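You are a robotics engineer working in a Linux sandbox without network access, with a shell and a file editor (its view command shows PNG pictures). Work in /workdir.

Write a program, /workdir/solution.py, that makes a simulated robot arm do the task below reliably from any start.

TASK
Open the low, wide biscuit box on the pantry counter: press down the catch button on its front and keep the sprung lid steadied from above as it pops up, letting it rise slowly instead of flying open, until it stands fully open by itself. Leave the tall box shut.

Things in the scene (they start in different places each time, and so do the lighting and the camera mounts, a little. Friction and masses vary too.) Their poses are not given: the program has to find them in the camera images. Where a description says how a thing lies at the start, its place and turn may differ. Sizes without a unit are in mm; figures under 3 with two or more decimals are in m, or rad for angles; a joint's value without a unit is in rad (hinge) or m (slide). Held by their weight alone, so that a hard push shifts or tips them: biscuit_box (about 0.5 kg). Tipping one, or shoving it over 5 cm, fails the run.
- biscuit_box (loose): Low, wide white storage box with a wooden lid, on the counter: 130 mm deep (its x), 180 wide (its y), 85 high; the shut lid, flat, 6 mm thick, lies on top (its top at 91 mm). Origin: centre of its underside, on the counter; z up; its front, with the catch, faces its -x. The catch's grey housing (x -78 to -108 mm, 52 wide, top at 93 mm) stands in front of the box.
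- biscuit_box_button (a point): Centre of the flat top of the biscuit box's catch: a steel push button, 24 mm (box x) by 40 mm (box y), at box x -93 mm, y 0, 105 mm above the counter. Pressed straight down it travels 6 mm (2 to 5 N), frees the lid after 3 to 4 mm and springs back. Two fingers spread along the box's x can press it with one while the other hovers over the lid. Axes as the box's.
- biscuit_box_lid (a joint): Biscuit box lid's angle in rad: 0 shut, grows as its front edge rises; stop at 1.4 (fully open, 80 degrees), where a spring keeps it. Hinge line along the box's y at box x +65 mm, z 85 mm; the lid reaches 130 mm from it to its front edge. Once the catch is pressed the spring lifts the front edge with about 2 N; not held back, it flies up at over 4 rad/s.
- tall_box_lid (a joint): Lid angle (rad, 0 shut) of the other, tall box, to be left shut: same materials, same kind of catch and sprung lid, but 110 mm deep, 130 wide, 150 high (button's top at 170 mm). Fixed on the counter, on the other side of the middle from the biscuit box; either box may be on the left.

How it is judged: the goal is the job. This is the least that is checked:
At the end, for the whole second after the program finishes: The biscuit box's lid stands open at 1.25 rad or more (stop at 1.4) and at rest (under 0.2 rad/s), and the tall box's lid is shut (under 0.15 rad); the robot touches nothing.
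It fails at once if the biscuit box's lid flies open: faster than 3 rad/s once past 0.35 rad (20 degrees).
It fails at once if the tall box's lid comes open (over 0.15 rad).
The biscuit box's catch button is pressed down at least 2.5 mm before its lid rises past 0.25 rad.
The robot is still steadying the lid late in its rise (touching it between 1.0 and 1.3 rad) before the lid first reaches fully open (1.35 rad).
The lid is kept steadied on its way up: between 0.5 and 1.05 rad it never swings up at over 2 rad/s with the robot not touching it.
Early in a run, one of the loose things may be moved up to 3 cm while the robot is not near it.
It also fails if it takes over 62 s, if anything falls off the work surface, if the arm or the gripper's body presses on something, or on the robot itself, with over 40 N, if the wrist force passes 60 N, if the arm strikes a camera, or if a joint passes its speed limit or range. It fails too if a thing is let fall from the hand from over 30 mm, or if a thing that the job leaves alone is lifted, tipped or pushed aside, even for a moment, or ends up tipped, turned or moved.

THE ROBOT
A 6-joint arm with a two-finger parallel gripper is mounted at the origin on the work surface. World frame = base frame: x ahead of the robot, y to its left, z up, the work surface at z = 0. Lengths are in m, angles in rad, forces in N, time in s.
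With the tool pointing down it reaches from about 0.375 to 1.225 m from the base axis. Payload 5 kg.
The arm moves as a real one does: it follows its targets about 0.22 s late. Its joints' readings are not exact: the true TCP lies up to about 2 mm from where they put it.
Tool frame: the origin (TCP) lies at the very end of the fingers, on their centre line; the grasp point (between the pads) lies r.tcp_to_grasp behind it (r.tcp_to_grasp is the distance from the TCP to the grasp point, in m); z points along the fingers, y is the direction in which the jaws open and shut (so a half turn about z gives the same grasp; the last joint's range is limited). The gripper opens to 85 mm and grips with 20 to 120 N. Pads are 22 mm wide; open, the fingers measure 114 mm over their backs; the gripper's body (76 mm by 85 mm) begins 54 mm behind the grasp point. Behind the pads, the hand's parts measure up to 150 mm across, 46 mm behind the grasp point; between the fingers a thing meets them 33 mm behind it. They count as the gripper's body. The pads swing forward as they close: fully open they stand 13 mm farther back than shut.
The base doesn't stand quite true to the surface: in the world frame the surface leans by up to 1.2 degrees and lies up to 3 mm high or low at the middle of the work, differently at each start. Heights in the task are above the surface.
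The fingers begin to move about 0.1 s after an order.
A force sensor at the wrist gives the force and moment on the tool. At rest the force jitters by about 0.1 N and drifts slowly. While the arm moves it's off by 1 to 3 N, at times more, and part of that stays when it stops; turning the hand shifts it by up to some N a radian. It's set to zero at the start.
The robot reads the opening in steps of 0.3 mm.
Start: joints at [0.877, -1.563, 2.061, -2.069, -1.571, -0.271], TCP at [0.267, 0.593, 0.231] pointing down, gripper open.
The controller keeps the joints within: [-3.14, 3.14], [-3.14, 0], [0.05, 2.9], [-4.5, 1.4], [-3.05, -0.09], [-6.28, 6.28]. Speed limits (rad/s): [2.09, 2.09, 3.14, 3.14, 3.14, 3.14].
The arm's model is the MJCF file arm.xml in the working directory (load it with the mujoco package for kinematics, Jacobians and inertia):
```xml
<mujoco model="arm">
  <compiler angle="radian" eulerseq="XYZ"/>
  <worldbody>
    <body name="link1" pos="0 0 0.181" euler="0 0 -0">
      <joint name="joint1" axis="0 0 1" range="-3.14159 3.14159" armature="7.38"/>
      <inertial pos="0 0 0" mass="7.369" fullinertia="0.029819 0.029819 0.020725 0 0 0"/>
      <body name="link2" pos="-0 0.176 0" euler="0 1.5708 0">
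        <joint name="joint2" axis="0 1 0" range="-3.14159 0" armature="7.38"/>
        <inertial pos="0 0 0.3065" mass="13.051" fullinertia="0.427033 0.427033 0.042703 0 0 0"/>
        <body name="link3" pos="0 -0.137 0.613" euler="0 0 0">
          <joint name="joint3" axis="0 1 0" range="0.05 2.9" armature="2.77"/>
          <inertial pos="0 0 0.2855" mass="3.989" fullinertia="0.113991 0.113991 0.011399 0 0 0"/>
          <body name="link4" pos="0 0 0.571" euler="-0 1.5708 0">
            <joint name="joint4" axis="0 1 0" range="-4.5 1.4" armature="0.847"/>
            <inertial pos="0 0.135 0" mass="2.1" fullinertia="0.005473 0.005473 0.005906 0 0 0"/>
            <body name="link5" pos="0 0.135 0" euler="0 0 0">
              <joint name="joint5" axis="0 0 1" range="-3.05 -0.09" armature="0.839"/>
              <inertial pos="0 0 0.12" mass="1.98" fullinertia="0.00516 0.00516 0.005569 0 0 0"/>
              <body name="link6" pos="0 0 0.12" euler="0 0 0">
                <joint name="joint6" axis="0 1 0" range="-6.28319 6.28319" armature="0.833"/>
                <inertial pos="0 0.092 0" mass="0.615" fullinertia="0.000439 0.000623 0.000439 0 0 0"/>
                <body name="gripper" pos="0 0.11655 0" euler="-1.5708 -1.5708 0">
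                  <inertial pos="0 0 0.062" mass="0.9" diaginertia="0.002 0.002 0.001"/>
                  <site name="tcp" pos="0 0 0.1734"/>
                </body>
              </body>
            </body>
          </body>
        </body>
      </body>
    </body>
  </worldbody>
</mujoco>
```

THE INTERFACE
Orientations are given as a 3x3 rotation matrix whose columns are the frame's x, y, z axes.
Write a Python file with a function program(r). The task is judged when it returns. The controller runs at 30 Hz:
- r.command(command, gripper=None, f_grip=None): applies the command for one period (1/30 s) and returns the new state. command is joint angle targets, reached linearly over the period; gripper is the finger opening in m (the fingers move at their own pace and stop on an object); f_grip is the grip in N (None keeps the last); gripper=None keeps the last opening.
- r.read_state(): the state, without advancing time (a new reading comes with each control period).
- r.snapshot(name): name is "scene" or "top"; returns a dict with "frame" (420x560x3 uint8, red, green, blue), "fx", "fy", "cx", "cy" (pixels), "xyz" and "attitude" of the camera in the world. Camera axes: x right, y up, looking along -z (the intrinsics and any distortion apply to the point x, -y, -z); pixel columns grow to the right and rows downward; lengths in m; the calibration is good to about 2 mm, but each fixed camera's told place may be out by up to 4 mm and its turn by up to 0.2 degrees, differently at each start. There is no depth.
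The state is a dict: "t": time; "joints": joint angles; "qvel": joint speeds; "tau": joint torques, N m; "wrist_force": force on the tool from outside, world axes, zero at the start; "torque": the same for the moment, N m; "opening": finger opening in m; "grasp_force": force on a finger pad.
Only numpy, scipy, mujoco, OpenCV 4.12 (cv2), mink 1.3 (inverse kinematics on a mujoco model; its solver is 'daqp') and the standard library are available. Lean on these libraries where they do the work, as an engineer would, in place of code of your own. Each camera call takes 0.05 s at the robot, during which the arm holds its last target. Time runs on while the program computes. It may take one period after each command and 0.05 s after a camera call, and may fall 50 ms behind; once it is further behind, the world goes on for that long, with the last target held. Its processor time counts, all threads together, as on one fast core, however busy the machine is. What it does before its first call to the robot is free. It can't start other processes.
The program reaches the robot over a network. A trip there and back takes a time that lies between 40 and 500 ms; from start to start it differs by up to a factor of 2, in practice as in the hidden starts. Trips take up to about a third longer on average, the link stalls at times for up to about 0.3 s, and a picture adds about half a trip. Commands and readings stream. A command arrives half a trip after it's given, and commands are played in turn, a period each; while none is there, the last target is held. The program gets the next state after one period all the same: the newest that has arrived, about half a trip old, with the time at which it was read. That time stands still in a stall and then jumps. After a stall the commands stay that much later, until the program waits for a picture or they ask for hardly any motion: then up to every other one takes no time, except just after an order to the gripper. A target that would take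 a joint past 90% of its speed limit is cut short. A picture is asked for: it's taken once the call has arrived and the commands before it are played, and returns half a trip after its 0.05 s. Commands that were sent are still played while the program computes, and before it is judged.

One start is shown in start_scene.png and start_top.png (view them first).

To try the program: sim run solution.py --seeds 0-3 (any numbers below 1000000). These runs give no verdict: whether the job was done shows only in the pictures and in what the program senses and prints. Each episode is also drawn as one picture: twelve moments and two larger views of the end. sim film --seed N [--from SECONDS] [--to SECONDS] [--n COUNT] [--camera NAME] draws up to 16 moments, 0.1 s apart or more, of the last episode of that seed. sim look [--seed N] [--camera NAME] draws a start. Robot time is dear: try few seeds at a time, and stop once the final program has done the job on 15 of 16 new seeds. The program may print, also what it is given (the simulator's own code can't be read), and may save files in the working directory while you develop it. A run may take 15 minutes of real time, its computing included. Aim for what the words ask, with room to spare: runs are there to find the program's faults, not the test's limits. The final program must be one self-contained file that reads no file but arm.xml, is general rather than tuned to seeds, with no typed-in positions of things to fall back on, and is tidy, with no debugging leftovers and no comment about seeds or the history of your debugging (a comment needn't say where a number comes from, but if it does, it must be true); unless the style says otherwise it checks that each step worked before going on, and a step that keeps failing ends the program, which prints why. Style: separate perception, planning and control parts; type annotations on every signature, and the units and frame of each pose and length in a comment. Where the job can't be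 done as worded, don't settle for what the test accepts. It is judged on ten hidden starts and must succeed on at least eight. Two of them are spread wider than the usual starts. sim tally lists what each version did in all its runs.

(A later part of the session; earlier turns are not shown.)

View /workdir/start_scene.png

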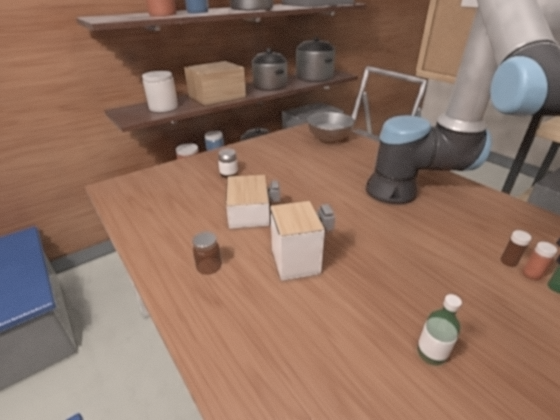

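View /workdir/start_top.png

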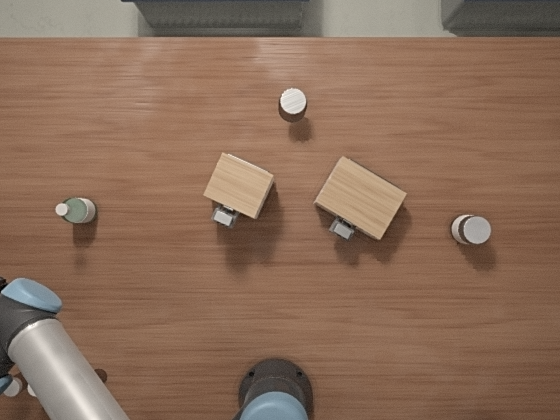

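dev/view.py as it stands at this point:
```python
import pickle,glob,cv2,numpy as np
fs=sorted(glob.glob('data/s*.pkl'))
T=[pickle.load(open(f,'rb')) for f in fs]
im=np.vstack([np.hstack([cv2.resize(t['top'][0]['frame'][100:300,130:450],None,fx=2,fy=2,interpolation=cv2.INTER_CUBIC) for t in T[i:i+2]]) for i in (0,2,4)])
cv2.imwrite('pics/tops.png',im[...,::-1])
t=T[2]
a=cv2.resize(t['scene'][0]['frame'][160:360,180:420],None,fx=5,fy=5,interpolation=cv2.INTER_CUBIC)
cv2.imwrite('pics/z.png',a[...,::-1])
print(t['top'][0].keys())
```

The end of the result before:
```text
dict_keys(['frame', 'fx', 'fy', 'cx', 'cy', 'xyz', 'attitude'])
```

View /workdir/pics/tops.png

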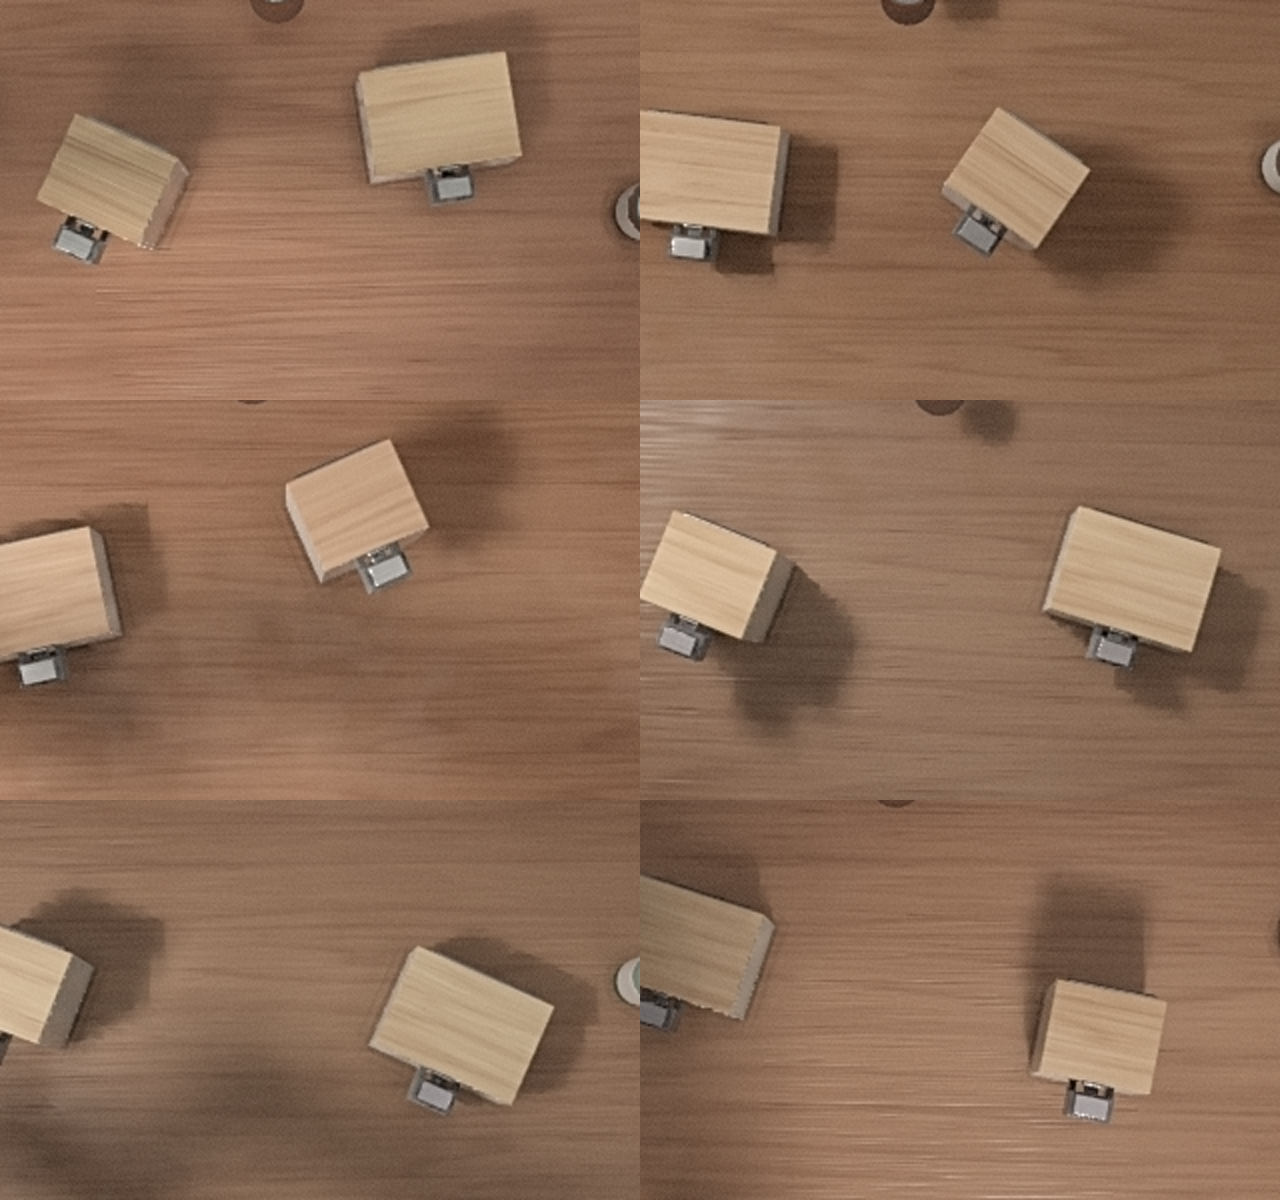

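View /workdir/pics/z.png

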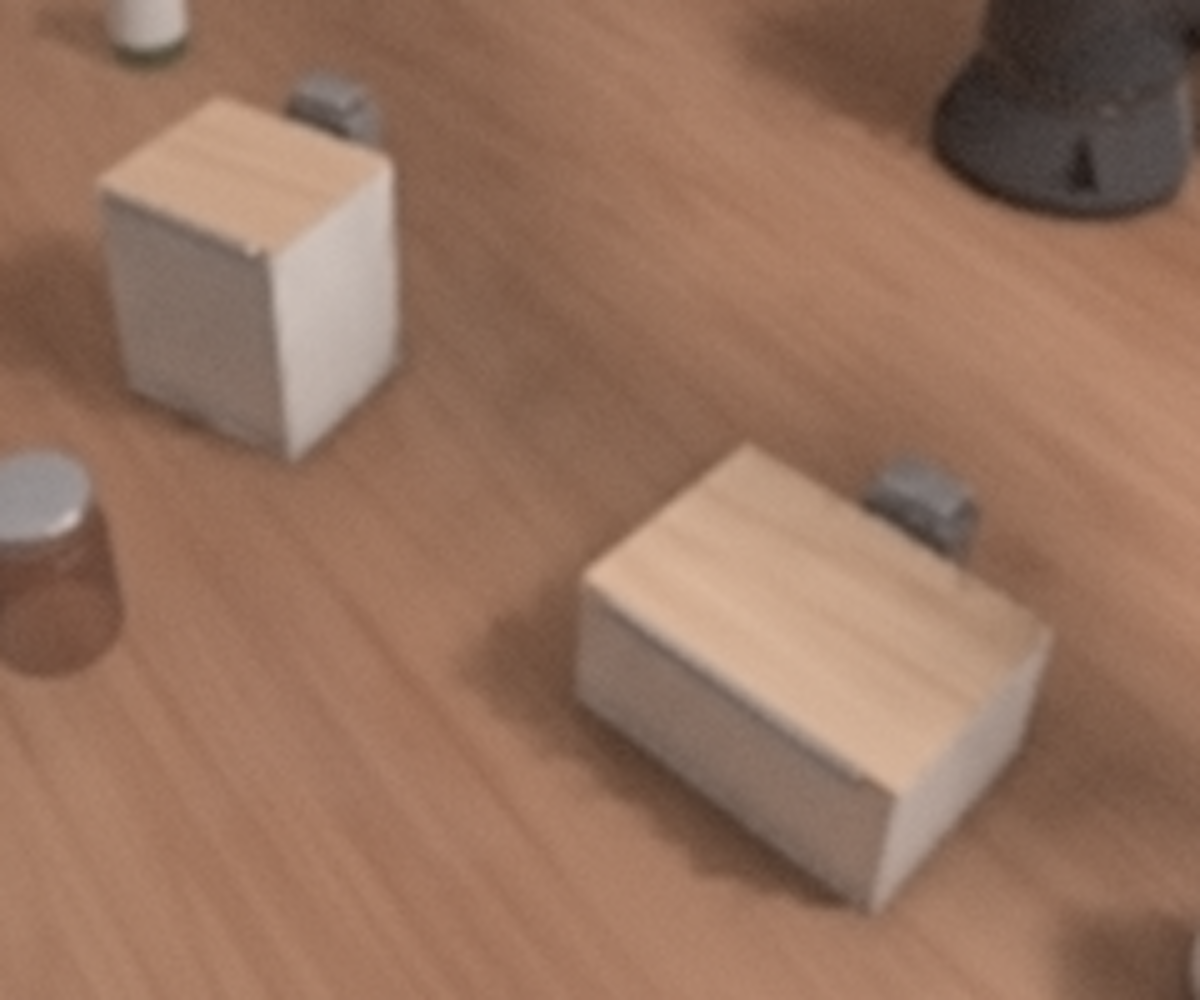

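```bash
cd /workdir; cat > dev/feat.py <<'E'
import pickle,glob,cv2,numpy as np
fs=sorted(glob.glob('data/s*.pkl'))
T=[pickle.load(open(f,'rb')) for f in fs]
rows=[]
for t in T:
    f=t['top'][0]['frame'][90:290,90:450].astype(np.float32)
    f=cv2.GaussianBlur(f,(0,0),0.8)
    R,G,B=f[...,0],f[...,1],f[...,2]
    y=(G-B)
    h=(G-B)-0.4*(R-B)
    sat=(R-B)/(R+B+10)
    g=lambda a,lo,hi:np.repeat(np.clip((a-lo)/(hi-lo)*255,0,255)[...,None],3,2)
    rows.append(np.hstack([f,g(y,0,60),g(h,-15,25),g(sat,0,.4)]))
cv2.imwrite('pics/z.png',np.vstack(rows).astype(np.uint8)[...,::-1])
E
python dev/feat.py
```

View /workdir/pics/z.png

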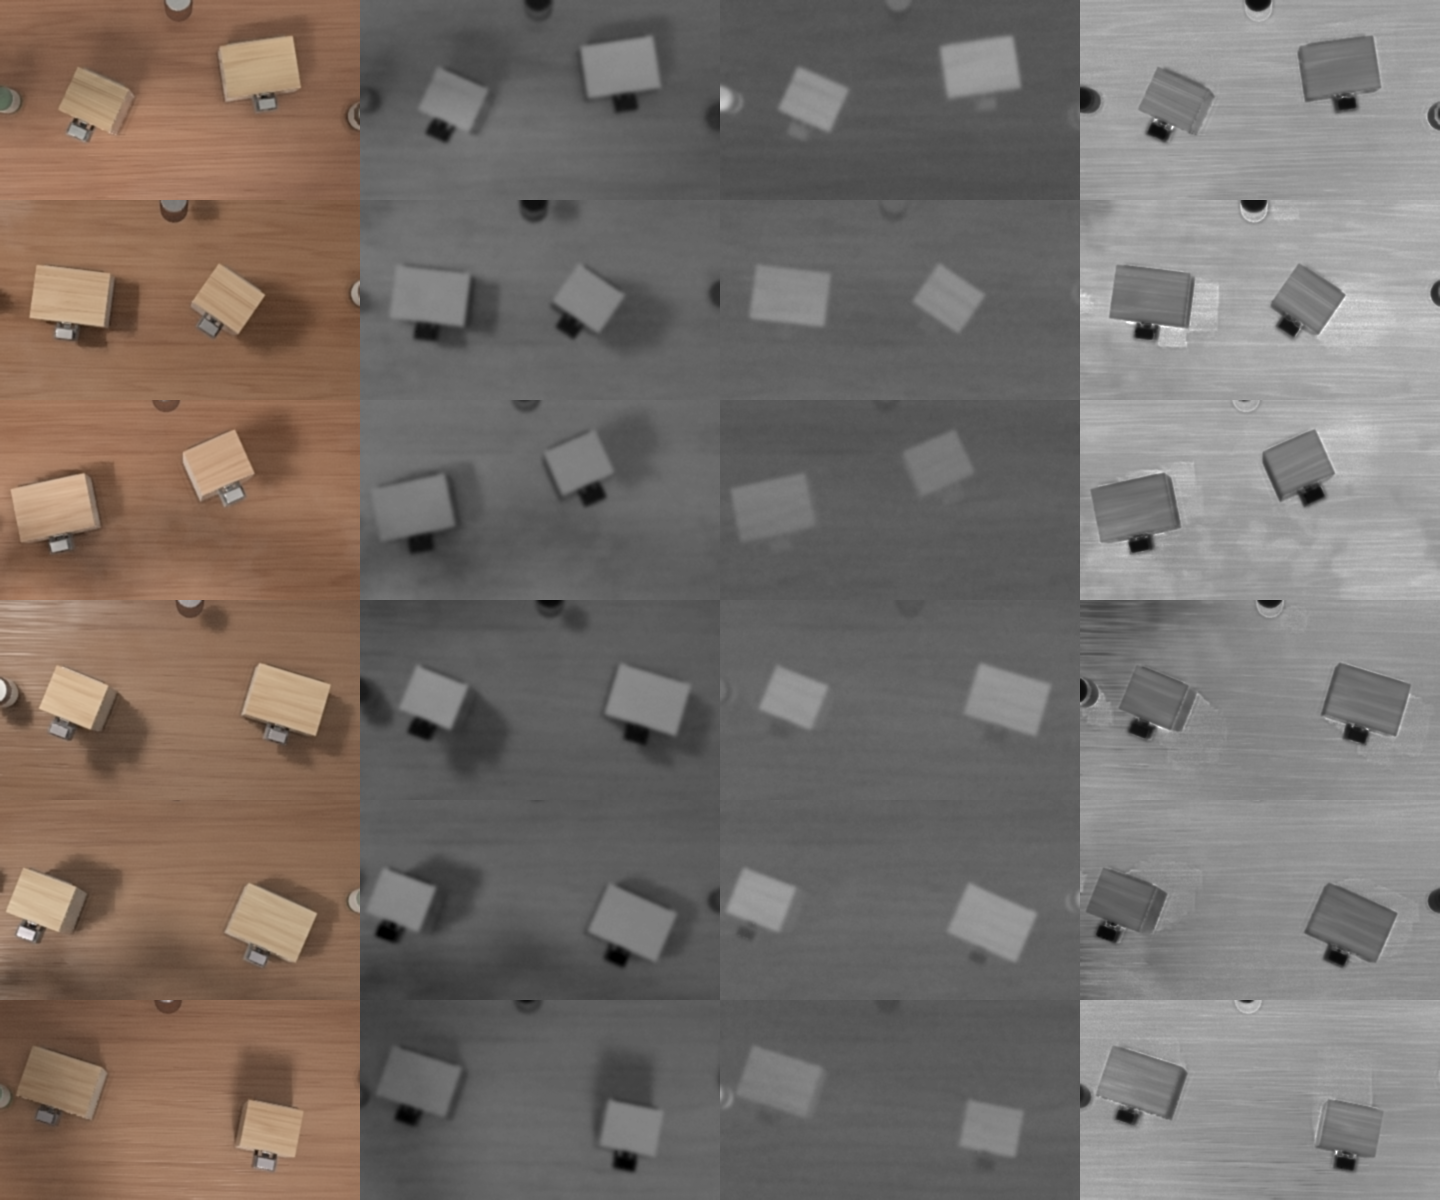

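```bash
cd /workdir; cat > dev/head.py <<'E'
"""Open the biscuit box: one finger presses the catch, the other rides the lid up to its stop.

Units are m, rad, N and s. Frames:
  world  the robot's base frame, z up.
  box    origin under the middle of a box, on the counter; z up; the catch is on the -x side.
  tool   origin at the ends of the shut fingers; z along the fingers, y along the jaws' travel.
"""
from __future__ import annotations

from dataclasses import dataclass, replace
from typing import Any, Callable

import cv2
import mink
import mujoco
import numpy as np
from scipy import ndimage, optimize
from scipy.spatial.transform import Rotation

Array = np.ndarray


class StepFailed(Exception):
    """A step did not have the effect it should."""


# ---------------------------------------------------------------- the things

@dataclass(frozen=True)
class BoxShape:
    name: str
    depth: float   # m, along box x
    width: float   # m, along box y
    height: float  # m, box z of the hinge and of the shut lid's underside


BISCUIT_BOX = BoxShape("biscuit box", 0.130, 0.180, 0.085)
TALL_BOX = BoxShape("tall box", 0.110, 0.130, 0.150)
LID_THICKNESS = 0.006  # m
LID_STOP = 1.4         # rad, fully open
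BUTTON_AHEAD = 0.028   # m, from a box's front face to the middle of its button, along box -x
BUTTON_ABOVE = 0.020   # m, from the hinge's height to the button's top, along box z


@dataclass(frozen=True)
class Box:
    shape: BoxShape
    origin: Array  # m, world
    yaw: float     # rad, box x from world x, about world z

    @property
    def axes(self) -> Array:
        """The box's axes as columns, world."""
        return Rotation.from_euler("z", self.yaw).as_matrix()

    def to_world(self, points: Array) -> Array:
        """Points (m, box) -> points (m, world)."""
        return self.origin + points @ self.axes.T

    def button(self) -> Array:
        """Middle of the button's top (m, box)."""
        return np.array([-self.shape.depth / 2 - BUTTON_AHEAD, 0.0, self.shape.height + BUTTON_ABOVE])

    def lid_point(self, angle: float, reach: float, side: float = 0.0) -> Array:
        """Point (m, box) on the lid's top face, `reach` m from the hinge and at box y `side` m."""
        hinge = np.array([self.shape.depth / 2, side, self.shape.height])
        along = np.array([-np.cos(angle), 0.0, np.sin(angle)])
        normal = np.array([np.sin(angle), 0.0, np.cos(angle)])
        return hinge + reach * along + LID_THICKNESS * normal

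    def lid_corners(self, angle: float) -> Array:
        """Corners (m, world) of the lid's top face, in order round it, at a lid angle (rad)."""
        depth, half = self.shape.depth, self.shape.width / 2
        corners = [(0.0, -half), (0.0, half), (depth, half), (depth, -half)]
        return self.to_world(np.array([self.lid_point(angle, *c) for c in corners]))


E
cat > dev/perc.py <<'E'
# ---------------------------------------------------------------- perception

SEARCH_X = (0.30, 1.10)   # m, world: the part of the counter that is searched
SEARCH_Y = (-0.60, 0.60)  # m, world
SEARCH_CELL = 0.004       # m
MIN_CONTRAST = 1.5        # grey levels of yellowness that a lid's edge must show


class View:
    """One camera picture, reduced to how yellow (lids) and how grey (catches) each pixel is."""

    def __init__(self, shot: dict[str, Any]) -> None:
        self.eye = np.asarray(shot["xyz"], float)            # m, world
        self.attitude = np.asarray(shot["attitude"], float)  # camera axes, world
        self.focal = np.array([shot["fx"], shot["fy"]])      # pixels
        self.centre = np.array([shot["cx"], shot["cy"]])     # pixels
        red, green, blue = cv2.split(cv2.GaussianBlur(shot["frame"].astype(np.float32), (0, 0), 0.8))
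        counter = ground_grid(0.0, 5 * SEARCH_CELL)
        counter_hue = np.median(self.sample((green - blue) / np.maximum(red - blue, 1.0), counter))
        saturation = (red - blue) / (red + blue + 10.0)
        # Both are about zero on the bare counter, in light or in shadow.
        self.yellow = (green - blue) - counter_hue * (red - blue)
        self.grey = 1.0 - saturation / np.median(self.sample(saturation, counter))

    def project(self, points: Array) -> Array:
        """Points (m, world) -> pixels (column, row)."""
        local = (points - self.eye) @ self.attitude
        return self.centre + self.focal * local[..., :2] * [1.0, -1.0] / -local[..., 2:]

    def sample(self, image: Array, points: Array) -> Array:
        """The image's values where the points (m, world) appear."""
        return interpolate(image, self.project(points))

    def lid_contrast(self, box: Box, angle: float = 0.0) -> Array:
        """For each edge of a supposed lid, how much yellower it is just inside than just outside."""
        corners = self.project(box.lid_corners(angle))
        sides = np.roll(corners, -1, axis=0) - corners
        inward = sides[:, ::-1] * [-1.0, 1.0] / np.linalg.norm(sides, axis=1, keepdims=True)
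        inward *= np.sign(np.sum(inward * (corners.mean(axis=0) - corners), axis=1, keepdims=True))
        edges = corners + np.linspace(0.08, 0.92, 30)[:, None, None] * sides
        step = 2.0 * inward  # pixels
        return np.mean(interpolate(self.yellow, edges + step) - interpolate(self.yellow, edges - step), axis=0)

    def catch_greyness(self, box: Box) -> float:
        """About 1 if there is a catch where the box should have one, about 0 if not."""
        patch = np.array([[x, y, 0.0] for x in (-0.006, 0.0, 0.006) for y in (-0.012, 0.0, 0.012)])  # m, box
        return float(np.mean(self.sample(self.grey, box.to_world(box.button() + patch))))


def interpolate(image: Array, pixels: Array) -> Array:
    """The image's values at pixels (column, row)."""
    return ndimage.map_coordinates(image, [pixels[..., 1], pixels[..., 0]], order=1, mode="nearest")


def ground_grid(height: float, cell: float) -> Array:
    """Level grid of points (m, world) over the searched area; rows run along x, columns along y."""
    x, y = np.meshgrid(np.arange(*SEARCH_X, cell), np.arange(*SEARCH_Y, cell), indexing="ij")
    return np.stack([x, y, np.full_like(x, height)], axis=-1)


def search_lid(top: View, shape: BoxShape) -> Box:
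    """Rough pose of a box: where all four edges of a lid of its size, and a catch, show best."""
    grid = ground_grid(shape.height + LID_THICKNESS, SEARCH_CELL)
    yellow, grey = top.sample(top.yellow, grid), top.sample(top.grey, grid)
    rows, columns = yellow.shape
    size = int(np.hypot(rows, columns))
    depth, width = shape.depth / SEARCH_CELL, shape.width / SEARCH_CELL  # cells
    gap = 0.007 / SEARCH_CELL                                            # cells, either side of an edge
    button = round(depth / 2 + BUTTON_AHEAD / SEARCH_CELL)               # cells

    def across(strips: Array, half: float, axis: int) -> Array:
        inner, outer = round(half - gap), round(half + gap)
        return np.minimum(np.roll(strips, inner, axis) - np.roll(strips, outer, axis),
                          np.roll(strips, -inner, axis) - np.roll(strips, -outer, axis))

    best_score, best = -np.inf, None
    for yaw in np.radians(np.arange(-90.0, 90.0, 4.0)):
        # Turn the grid so that its rows run along the box's x.
        turn = cv2.getRotationMatrix2D((columns / 2, rows / 2), -np.degrees(yaw), 1.0)
        turn[:, 2] += [(size - columns) / 2, (size - rows) / 2]
        turned = cv2.warpAffine(yellow, turn, (size, size))
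        edges = np.minimum(across(cv2.blur(turned, (int(0.8 * width) | 1, 1)), depth / 2, 0),
                           across(cv2.blur(turned, (1, int(0.8 * depth) | 1)), width / 2, 1))
        catches = np.clip(cv2.blur(cv2.warpAffine(grey, turn, (size, size)), (7, 5)), 0.1, 0.6)
        for flip, shift in ((0.0, button), (np.pi, -button)):
            _, score, _, cell = cv2.minMaxLoc(edges * np.roll(catches, shift, 0))
            if score > best_score:
                column, row = cv2.invertAffineTransform(turn) @ [*cell, 1.0]
                origin = np.array([SEARCH_X[0] + row * SEARCH_CELL, SEARCH_Y[0] + column * SEARCH_CELL, 0.0])
                best_score, best = score, Box(shape, origin, yaw + flip)
    return best


def fit_lid(view: View, box: Box, radius: float) -> Box:
    """Slide the box by up to about `radius` m and turn it, at its height, until its shut lid fits the view."""
    def moved(p: Array) -> Box:
        return replace(box, origin=box.origin + [p[0], p[1], 0.0], yaw=box.yaw + p[2] * 10.0)

    def misfit(p: Array) -> float:
        return -float(np.sum(view.lid_contrast(moved(p))))

    shifts = np.arange(-radius, radius + 1e-6, 0.004)  # m, world
    start = min((np.array([x, y, 0.0]) for x in shifts for y in shifts), key=misfit)
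    simplex = start + np.vstack([np.zeros(3), 0.003 * np.eye(3)])
    return moved(optimize.minimize(misfit, start, method="Nelder-Mead",
                                   options={"initial_simplex": simplex, "xatol": 5e-5, "fatol": 0.01}).x)


def triangulate(sightings: list[tuple[View, Box]]) -> Box:
    """One pose from the fits in several views, each good to about 4 mm across its line of sight."""
    first = sightings[0][1]
    lid = np.array([0.0, 0.0, first.shape.height + LID_THICKNESS])  # m, box
    # The counter's height is known to about as much, so world z = 0 counts as one more sighting.
    normal, target = np.diag([0.0, 0.0, 1.0]), np.zeros(3)
    for view, box in sightings:
        ray = box.origin + lid - view.eye
        across = np.eye(3) - np.outer(ray, ray) / (ray @ ray)
        normal, target = normal + across, target + across @ box.origin
    return replace(first, origin=np.linalg.solve(normal, target))


def locate(top: View, scene: View, shape: BoxShape) -> Box:
    """Pose (world) of a shut box."""
    from_top = fit_lid(top, search_lid(top, shape), 0.004)
    if top.lid_contrast(from_top).min() < MIN_CONTRAST or top.catch_greyness(from_top) < 0.3:
        raise StepFailed(f"no shut {shape.name} is in view")
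    sightings = [(top, from_top)]
    from_scene = fit_lid(scene, from_top, 0.020)
    if scene.lid_contrast(from_scene).min() > MIN_CONTRAST and abs(from_scene.yaw - from_top.yaw) < 0.08:
        sightings.append((scene, from_scene))
    return triangulate(sightings)


E
cat > dev/tp.py <<'E'
import pickle,glob,time,sys
exec(open('dev/head.py').read()+open('dev/perc.py').read())
np.set_printoptions(precision=4,suppress=True)
rows=[]
for f in sorted(glob.glob('data/s*.pkl')):
    t=pickle.load(open(f,'rb'))
    for k in (0,1):
        top,sc=View(t['top'][k]),View(t['scene'][k]); ims=[]
        for sh in (BISCUIT_BOX,TALL_BOX):
            t0=time.process_time(); b=locate(top,sc,sh); dt=time.process_time()-t0
            c=search_lid(top,sh); a=fit_lid(top,c,.004); s=fit_lid(sc,a,.02)
            print(f[5:7],sh.name[:4],b.origin,round(b.yaw,3),'top',(a.origin-b.origin)[:2]*1e3//.1/10,'sc',(s.origin-b.origin)[:2]*1e3//.1/10,round(s.yaw-a.yaw,3),top.lid_contrast(a).round(1),sc.lid_contrast(s).round(1),round(top.catch_greyness(a),2),round(dt,2))
            for v,bb,n in ((top,a,'top'),(sc,s,'scene')):
                p=v.project(bb.lid_corners(0)); o=p.mean(0).astype(int)-60
                im=cv2.resize(t[n][k]['frame'][o[1]:o[1]+120,o[0]:o[0]+120],None,fx=3,fy=3,interpolation=cv2.INTER_CUBIC)
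                cv2.polylines(im,[((p-o+.5)*3-.5).round().astype(np.int32)],True,(0,255,0),1)
                cv2.circle(im,tuple(((v.project(bb.to_world(bb.button()))-o+.5)*3-.5).round().astype(int)),2,(255,0,0),-1)
                ims.append(im)
        if k==0: rows.append(np.hstack(ims))
cv2.imwrite('pics/z.png',np.vstack(rows)[...,::-1])
E
python dev/tp.py
```

View /workdir/pics/z.png

```text
s0 bisc [ 0.6244 -0.1954 -0.0017] 0.125 top [-3.4  0.7] sc [4.7 3.7] -0.0 [6.7 6.4 5.7 7. ] [6.8 6.6 6.2 6. ] 0.9 0.15
s0 tall [ 0.5476  0.1985 -0.0013] -0.442 top [-3.2  1.2] sc [5.  0.7] 0.016 [6.  5.8 6.1 5.9] [5.9 5.6 6.4 5.8] 0.91 0.15
s0 bisc [ 0.6246 -0.1954 -0.0016] 0.123 top [-3.4  0.7] sc [4.7 3.4] 0.003 [6.9 6.3 5.7 7. ] [6.8 6.8 6.2 6. ] 0.9 0.15
s0 tall [ 0.5476  0.1986 -0.0013] -0.442 top [-3.2  1.2] sc [5.1 0.7] 0.011 [6.1 5.8 5.9 5.9] [6.  5.6 6.3 5.8] 0.91 0.14
s1 bisc [0.5497 0.2566 0.0009] -0.099 top [ 2.7 -1.3] sc [-4.1  0.2] 0.005 [3.9 4.1 4.9 4.3] [4.3 4.3 4.4 4.4] 0.88 0.15
s1 tall [ 0.5435 -0.1202 -0.0021] -0.59 top [ 1.9 -2.9] sc [1.4 9.4] -0.001 [4.5 3.8 4.2 4.3] [4.  3.8 3.9 3.5] 0.86 0.15
s1 bisc [0.5495 0.2566 0.0009] -0.1 top [ 2.6 -1.2] sc [-3.9  0.1] 0.005 [4.  4.2 4.9 4.3] [4.3 4.3 4.3 4.3] 0.88 0.15
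s1 tall [ 0.5433 -0.1202 -0.002 ] -0.59 top [ 2. -3.] sc [1.3 9.3] -0.009 [4.4 3.9 4.1 4.3] [4.2 3.9 3.8 3.5] 0.86 0.15
s2 bisc [0.5241 0.2882 0.0045] 0.206 top [4.6 2.7] sc [-10.2  -6.4] 0.01 [3.7 2.7 2.5 2.6] [3.3 2.5 2.3 2.3] 0.9 0.16
s2 tall [ 0.6193 -0.1012  0.0028] 0.406 top [ 4.  -0.2] sc [-6.7 -6.9] -0.008 [3.5 2.2 2.6 3.2] [2.7 2.2 2.6 1.9] 0.91 0.15
s2 bisc [0.5239 0.2883 0.0045] 0.211 top [4.5 2.7] sc [-10.1  -6.4] 0.0 [3.6 2.7 2.3 2.5] [3.3 2.5 2.3 2.2] 0.9 0.14
s2 tall [ 0.6195 -0.1012  0.0029] 0.408 top [3.8 0. ] sc [-6.6 -7.4] 0.013 [3.4 2.3 2.6 3.2] [2.8 2.2 2.8 1.9] 0.91 0.15
s3 bisc [ 0.5302 -0.2418 -0.0018] -0.278 top [-0.5 -1.1] sc [2.9 6.7] -0.004 [5.2 4.1 4.5 4.5] [4.2 3.4 5.1 4.2] 0.84 0.16
s3 tall [ 0.5168  0.2618 -0.001 ] -0.356 top [ 0.2 -1.8] sc [1.  2.6] 0.0 [5.1 4.6 5.3 3.9] [4.4 3.5 5.6 4.5] 0.85 0.15
s3 bisc [ 0.5301 -0.2415 -0.0017] -0.279 top [-0.3 -1.1] sc [2.6 6.6] 0.001 [5.2 4.2 4.5 4.5] [4.2 3.2 5.  4.1] 0.84 0.15
s3 tall [ 0.5167  0.2617 -0.0011] -0.36 top [ 0.2 -1.9] sc [1.1 2.8] -0.0 [5.1 4.5 5.4 4. ] [4.2 3.6 5.7 4.3] 0.85 0.15
s4 bisc [ 0.4774 -0.2289 -0.0012] -0.436 top [-2.1  0.5] sc [3.7 2.8] 0.001 [5.6 4.4 4.8 5.3] [4.5 4.4 5.  4.4] 0.91 0.15
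s4 tall [0.5321 0.3057 0.0016] -0.374 top [0.8 1.7] sc [-3. -3.] 0.009 [5.8 5.1 5.6 4.4] [6.2 4.5 5.8 4.7] 0.93 0.14
s4 bisc [ 0.4776 -0.2291 -0.0013] -0.44 top [-2.2  0.5] sc [3.9 3. ] 0.01 [5.6 4.6 4.8 5.4] [4.7 4.4 5.  4.5] 0.91 0.15
s4 tall [0.532  0.3057 0.0016] -0.376 top [0.9 1.6] sc [-3.1 -2.9] 0.008 [5.8 5.1 5.5 4.5] [6.2 4.6 5.7 4.9] 0.93 0.15
s5 bisc [ 0.5909  0.3062 -0.0004] -0.301 top [ 0.5 -1.2] sc [-0.3  1.3] 0.006 [3.9 3.1 2.8 2.2] [3.6 2.1 3.1 2.8] 0.86 0.15
s5 tall [ 0.4807 -0.2054  0.0011] -0.186 top [-0.6  0.9] sc [-1.6 -5.1] 0.006 [4.4 3.6 4.7 4.2] [3.4 3.  4.5 3.2] 0.89 0.15
s5 bisc [ 0.5912  0.3064 -0.0002] -0.308 top [ 0.4 -0.8] sc [-0.4  0.9] 0.017 [3.8 3.1 2.9 2.1] [3.7 2.1 3.1 2.8] 0.86 0.15
s5 tall [ 0.4807 -0.2055  0.0012] -0.186 top [-0.5  0.9] sc [-1.9 -5.3] -0.015 [4.3 3.4 4.6 4.1] [3.4 2.9 4.5 3.3] 0.89 0.16
```

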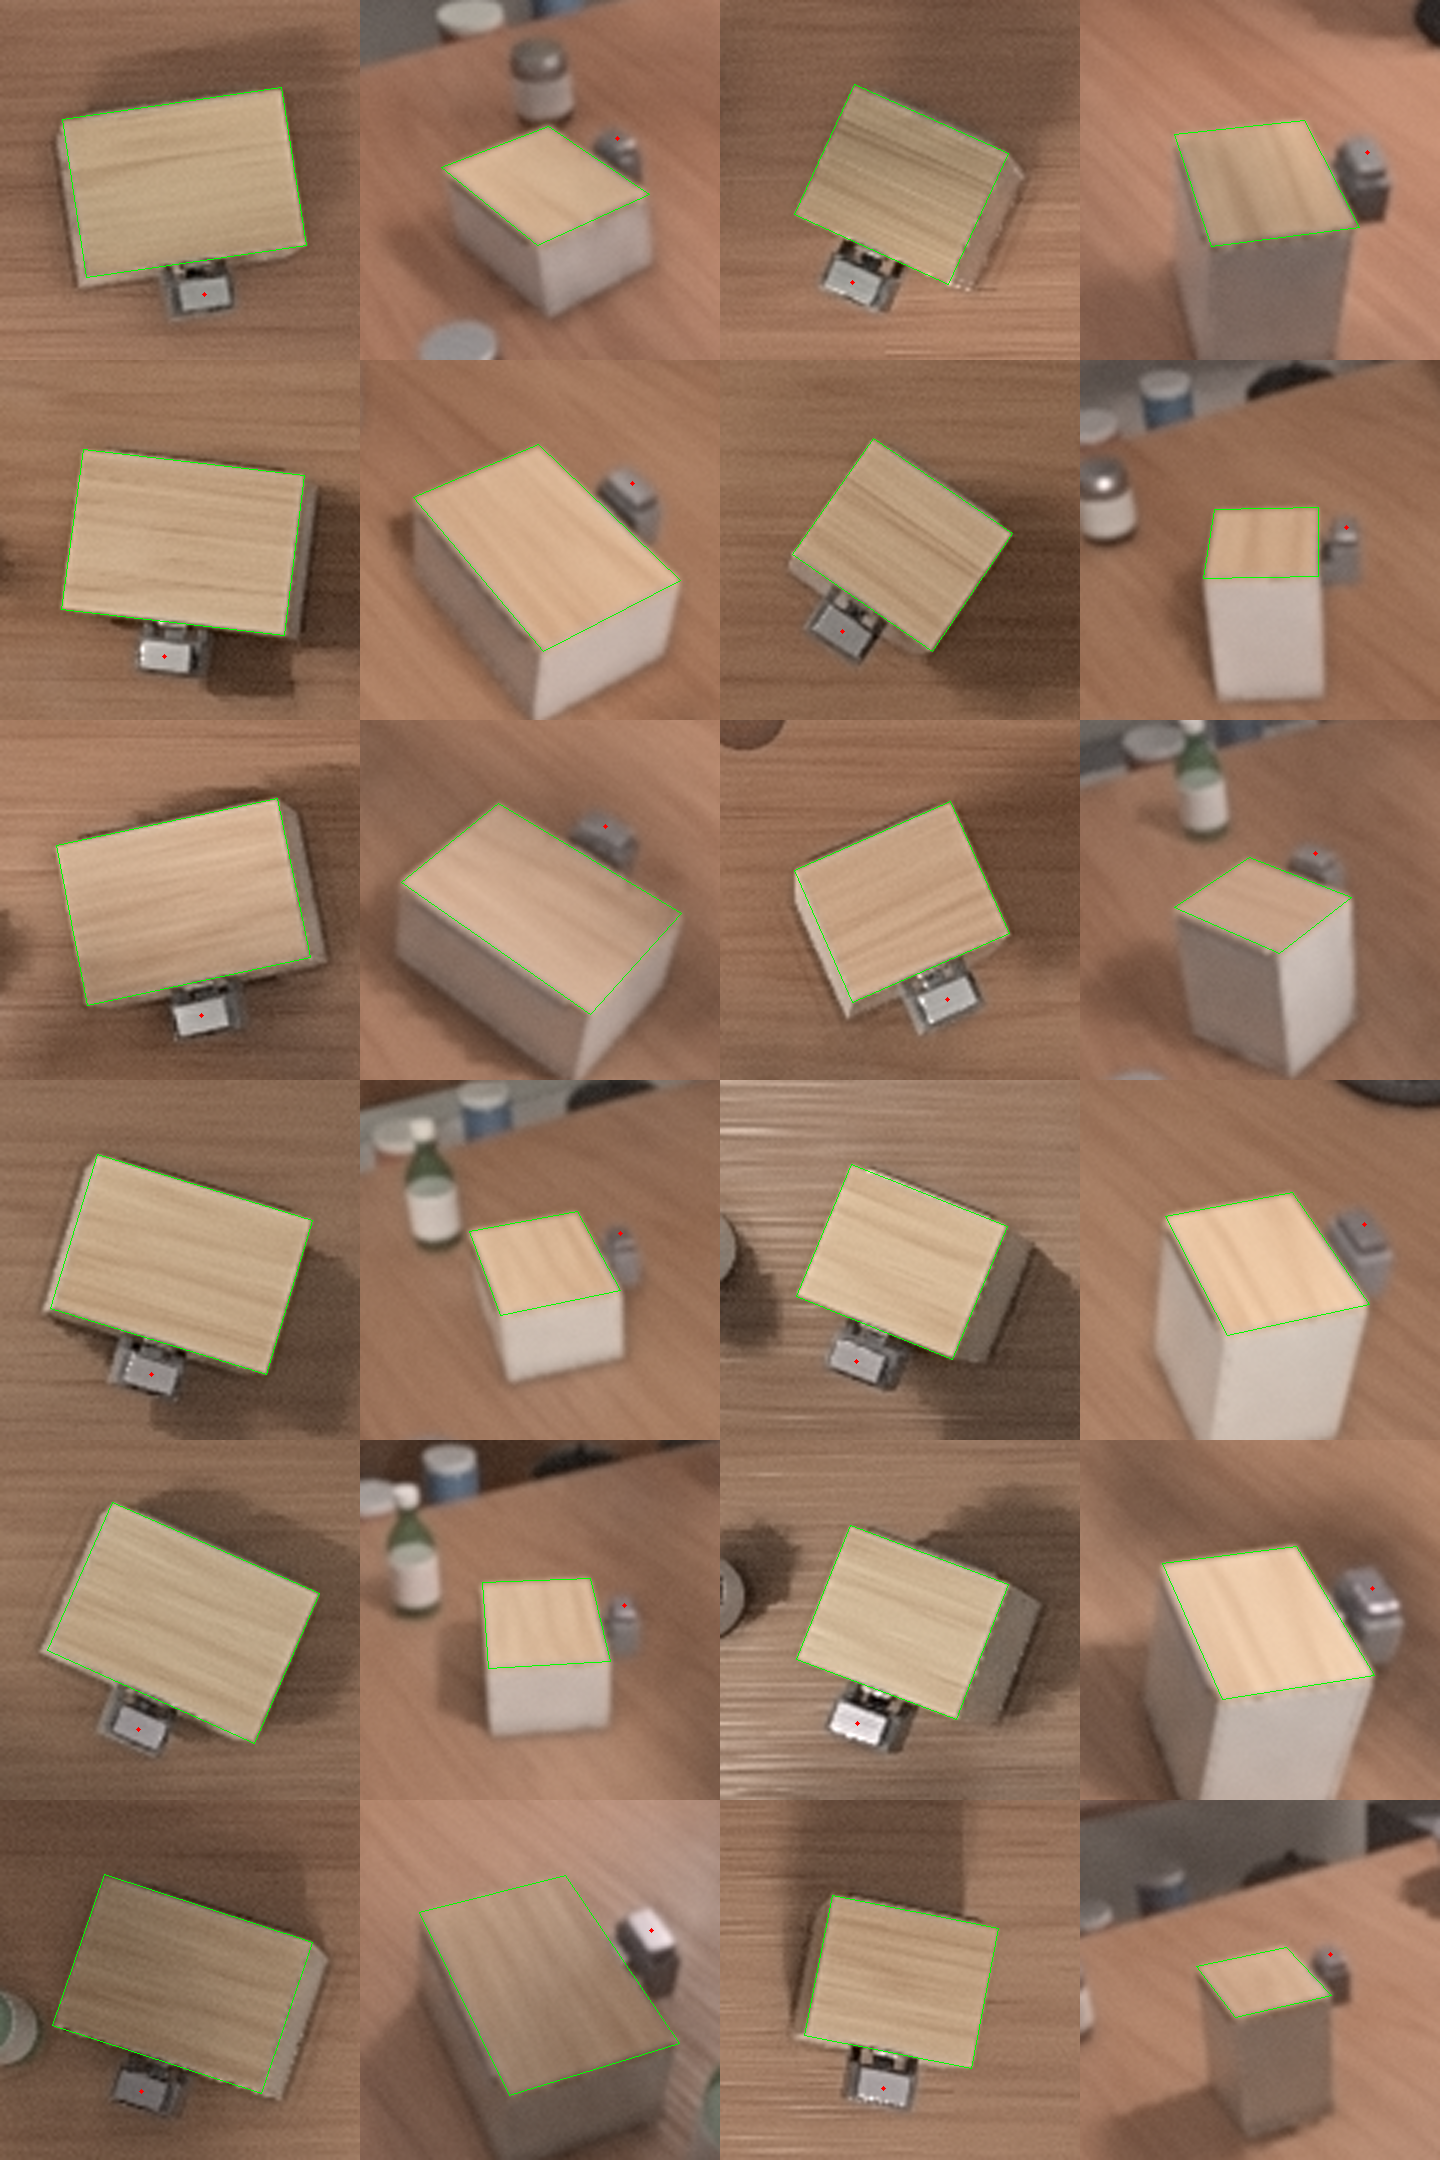

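```bash
cd /workdir; cat > dev/rest0.py <<'E'
OPENING=0.048
PAD=0.007
PERIOD=1/30
def hand_axes(box, near):
    opts=[]
    for s in (1,-1):
        y=s*box.axes[:,0]; z=np.array([0,0,-1.]); opts.append(np.column_stack([np.cross(y,z),y,z]))
    return max(opts,key=lambda a:np.trace(a.T@near))
class Arm:
    def __init__(s,r):
        s.r=r; s.model=mujoco.MjModel.from_xml_path('arm.xml'); s.cfg=mink.Configuration(s.model); s.meas=mink.Configuration(s.model)
        s.task=mink.FrameTask('tcp','site',1.0,1.0); s.state=r.read_state(); s.cfg.update(s.state['joints'])
        T=s.cfg.get_transform_frame_to_world('tcp','site'); s.pos=T.translation().copy(); s.axes=T.rotation().as_matrix()
    def ik(s,p,R):
        s.task.set_target(mink.SE3.from_rotation_and_translation(mink.SO3.from_matrix(R),p))
        for _ in range(3):
            s.cfg.integrate_inplace(mink.solve_ik(s.cfg,[s.task],1.0,'daqp',damping=1e-9),1.0)
        return s.cfg.q.copy()
    def step(s,p,R=None,g=None):
        s.pos=p; s.axes=s.axes if R is None else R
        s.state=s.r.command(s.ik(p,s.axes),gripper=g)
    def tcp(s):
        s.meas.update(s.state['joints']); return s.meas.get_transform_frame_to_world('tcp','site').translation().copy()
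    def follow(s,f,T):
        n=int(T/PERIOD)+1
        for i in range(1,n+1):
            u=i/n; s.step(*f(u*u*(3-2*u)))
    def line(s,p,T,R=None):
        p0,R0=s.pos,s.axes; rv=Rotation.from_matrix((R0 if R is None else R)@R0.T).as_rotvec()
        s.follow(lambda u:(p0+u*(p-p0),Rotation.from_rotvec(u*rv).as_matrix()@R0),T)
    def hold(s,T,g=None):
        for _ in range(int(T/PERIOD)): s.step(s.pos,g=g)
def program(r):
    arm=Arm(r)
    top,scene=View(r.snapshot('top')),View(r.snapshot('scene'))
    box=locate(top,scene,BISCUIT_BOX); print(box.origin,box.yaw); r.note('box',(box.origin,box.yaw))
    R=hand_axes(box,arm.axes); home=arm.pos+[0,0,.12]; R0=arm.axes
    arm.hold(.04,OPENING)
    arm.line(home,0.8)
    up=np.array([0,0,1.]); X=box.axes[:,0]
    p=box.to_world(box.button())+X*(OPENING+PAD)/2-up*0.003
    arm.line(np.r_[p[:2],home[2]],2.5,R)
    arm.line(p+up*.015,1.8); arm.hold(1.2)
    s2=View(r.snapshot('scene')); r.snapshot('top')
    a,b=fit_lid(scene,box,.01),fit_lid(s2,box,.04); print('shift',b.origin-a.origin,b.yaw-a.yaw,s2.lid_contrast(b))
    if np.linalg.norm(b.origin-a.origin)>.005: return
    arm.hold(.5); f0=arm.state['wrist_force'][2]; r.note('probe',arm.state['t'])
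    while arm.state['wrist_force'][2]-f0<1.5 and arm.pos[2]>p[2]-.015:
        arm.step(arm.pos-up*0.003*PERIOD)
    zc=arm.tcp()[2]; print('contact',zc-p[2],'lead',zc-arm.pos[2],arm.state['t'])
    arm.hold(1.2)
    arm.line(np.r_[p[:2],zc-0.005],2.0); arm.hold(1.5)
    box=replace(box,origin=box.origin+up*(zc-p[2]))
    reach=0.158-PAD/2-OPENING
    tcp=lambda a:box.to_world(box.lid_point(a,reach))-X*OPENING/2-up*0.003
    arm.line(tcp(0.2),1.2); arm.hold(1.0)
    arm.follow(lambda u:(tcp(.2+.45*u),),2.0); arm.hold(1.0); r.snapshot('scene')
    arm.follow(lambda u:(tcp(.65+.9*u),),5.0); arm.hold(1.0); r.snapshot('scene')
    arm.line(np.r_[arm.pos[:2],home[2]],1.5)
    arm.line(home,2.5,R0); arm.hold(.6)
    r.snapshot('top');r.snapshot('scene')
E
cat > dev/wrap.py <<'E'

_program=program
def program(r):
    import pickle,time,os
    class W:
        def __init__(s): s.log=[]; s.shots=[]; s.notes={}; s.tcp_to_grasp=r.tcp_to_grasp
        def read_state(s): return r.read_state()
        def note(s,k,v): s.notes[k]=v
        def command(s,q,gripper=None,f_grip=None):
            st=r.command(q,gripper=gripper,f_grip=f_grip); s.log.append((np.array(q),st)); return st
        def snapshot(s,n):
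            o=r.snapshot(n); s.shots.append((n,r.read_state()['t'],o)); return o
    w=W()
    try: _program(w)
    finally:
        n=f'/workdir/logs/{int(time.time())%100000}_{os.getpid()}.pkl'; pickle.dump((w.log,w.shots,w.notes),open(n,'wb')); print(n)
E
mkdir -p logs; cat dev/head.py dev/perc.py dev/rest0.py dev/wrap.py > dev/try0.py; sim run dev/try0.py --seeds 0-1; python -c "import matplotlib"
```

```text
seed 0: ran (38.98 s, 0.21 s of it while the program computed)
  peaks (forces smoothed over 0.04 s; joint_speed as a share of its limit): {'wrist_N': 6.88, 'joint_speed': 0.25}
  printed:
    [0.52406626 0.28818512 0.00451383] 0.20618884533684165
    shift [0.00016019 0.0003907  0.        ] 0.003596582439055196 [3.3452585 2.7765608 2.3911424 1.551501 ]
    contact 0.0021083077734622008 lead 0.002008307773462628 14.4167
    /workdir/logs/17325_2280.pkl
seed 1: ran (38.02 s, 0.17 s of it while the program computed)
  peaks (forces smoothed over 0.04 s; joint_speed as a share of its limit): {'wrist_N': 6.63, 'joint_speed': 0.53}
  printed:
    [ 0.62437129 -0.19540627 -0.00167434] 0.1248873798720121
    shift [0.00041012 0.00032974 0.        ] 0.004371593294800205 [6.482522  6.8794527 5.700502  5.2823663]
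    contact 0.0022238065934223894 lead 0.0017238065934228192 13.8167
    /workdir/logs/17327_2279.pkl
seed 0 drawn, picture: /workdir/pics/film_8_0.png
seed 1 drawn, picture: /workdir/pics/film_8_1.png
2 run
Traceback (most recent call last):
  File "<string>", line 1, in <module>
    import matplotlib
ModuleNotFoundError: No module named 'matplotlib'
```

View /workdir/pics/film_8_0.png

```bash
cd /workdir; cat > dev/plot.py <<'E'
import pickle,sys,numpy as np,mujoco,cv2
m=mujoco.MjModel.from_xml_path('arm.xml'); d=mujoco.MjData(m)
def fk(q): d.qpos[:]=q; mujoco.mj_kinematics(m,d); return d.site_xpos[0].copy()
def load(f):
    log,shots,notes=pickle.load(open(f,'rb'))
    t=np.array([s['t'] for q,s in log]); P=np.array([fk(s['joints']) for q,s in log]); C=np.array([fk(q) for q,s in log])
    F=np.array([s['wrist_force'] for q,s in log]); M=np.array([s['torque'] for q,s in log])
    return t,P,C,F,M,shots,notes,log
def panel(t,Y,name,W=1400,H=200):
    im=np.full((H,W,3),255,np.uint8); lo,hi=np.min(Y),np.max(Y)+1e-9
    st=10**np.floor(np.log10((hi-lo)/2.5)); st*= 5 if (hi-lo)/st>20 else 2 if (hi-lo)/st>10 else 1
    for v in np.arange(np.ceil(lo/st)*st,hi,st):
        y=int(H-5-(v-lo)/(hi-lo)*(H-10)); cv2.line(im,(0,y),(W,y),(220,)*3); cv2.putText(im,f'{v:.3g}',(0,y),0,.4,(0,0,0))
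    for v in range(int(t[0])+1,int(t[-1])+1):
        x=int((v-t[0])/(t[-1]-t[0])*W); cv2.line(im,(x,0),(x,H),(220,)*3); cv2.putText(im,str(v),(x,H-2),0,.4,(0,0,0))
    for y,c in zip(Y,[(0,0,255),(0,160,0),(255,0,0)]):
        cv2.polylines(im,[np.c_[(t-t[0])/(t[-1]-t[0])*W,H-5-(y-lo)/(hi-lo)*(H-10)].astype(np.int32)],False,c)
    cv2.putText(im,name,(60,15),0,.5,(0,0,0)); cv2.line(im,(0,H-1),(W,H-1),(0,0,0)); return im
if __name__=='__main__':
    ims=[]
    for f in sys.argv[1:]:
        t,P,C,F,M,shots,notes,log=load(f); yaw=notes['box'][1]; R=np.array([[np.cos(yaw),-np.sin(yaw),0],[np.sin(yaw),np.cos(yaw),0],[0,0,1]])
        k=(t>5)&(t<34)
        z0=P[k,2].min()
        ims+=[panel(t[k],np.clip([P[k,2]-z0,C[k,2]-z0],-1,.025)*1e3,'z',H=150),panel(t[k],(F@R)[k].T,'F box',H=280),panel(t[k],(M@R)[k].T,'M box')]
    cv2.imwrite('pics/z.png',np.vstack(ims))
E
python dev/plot.py logs/*.pkl
```

View /workdir/pics/z.png

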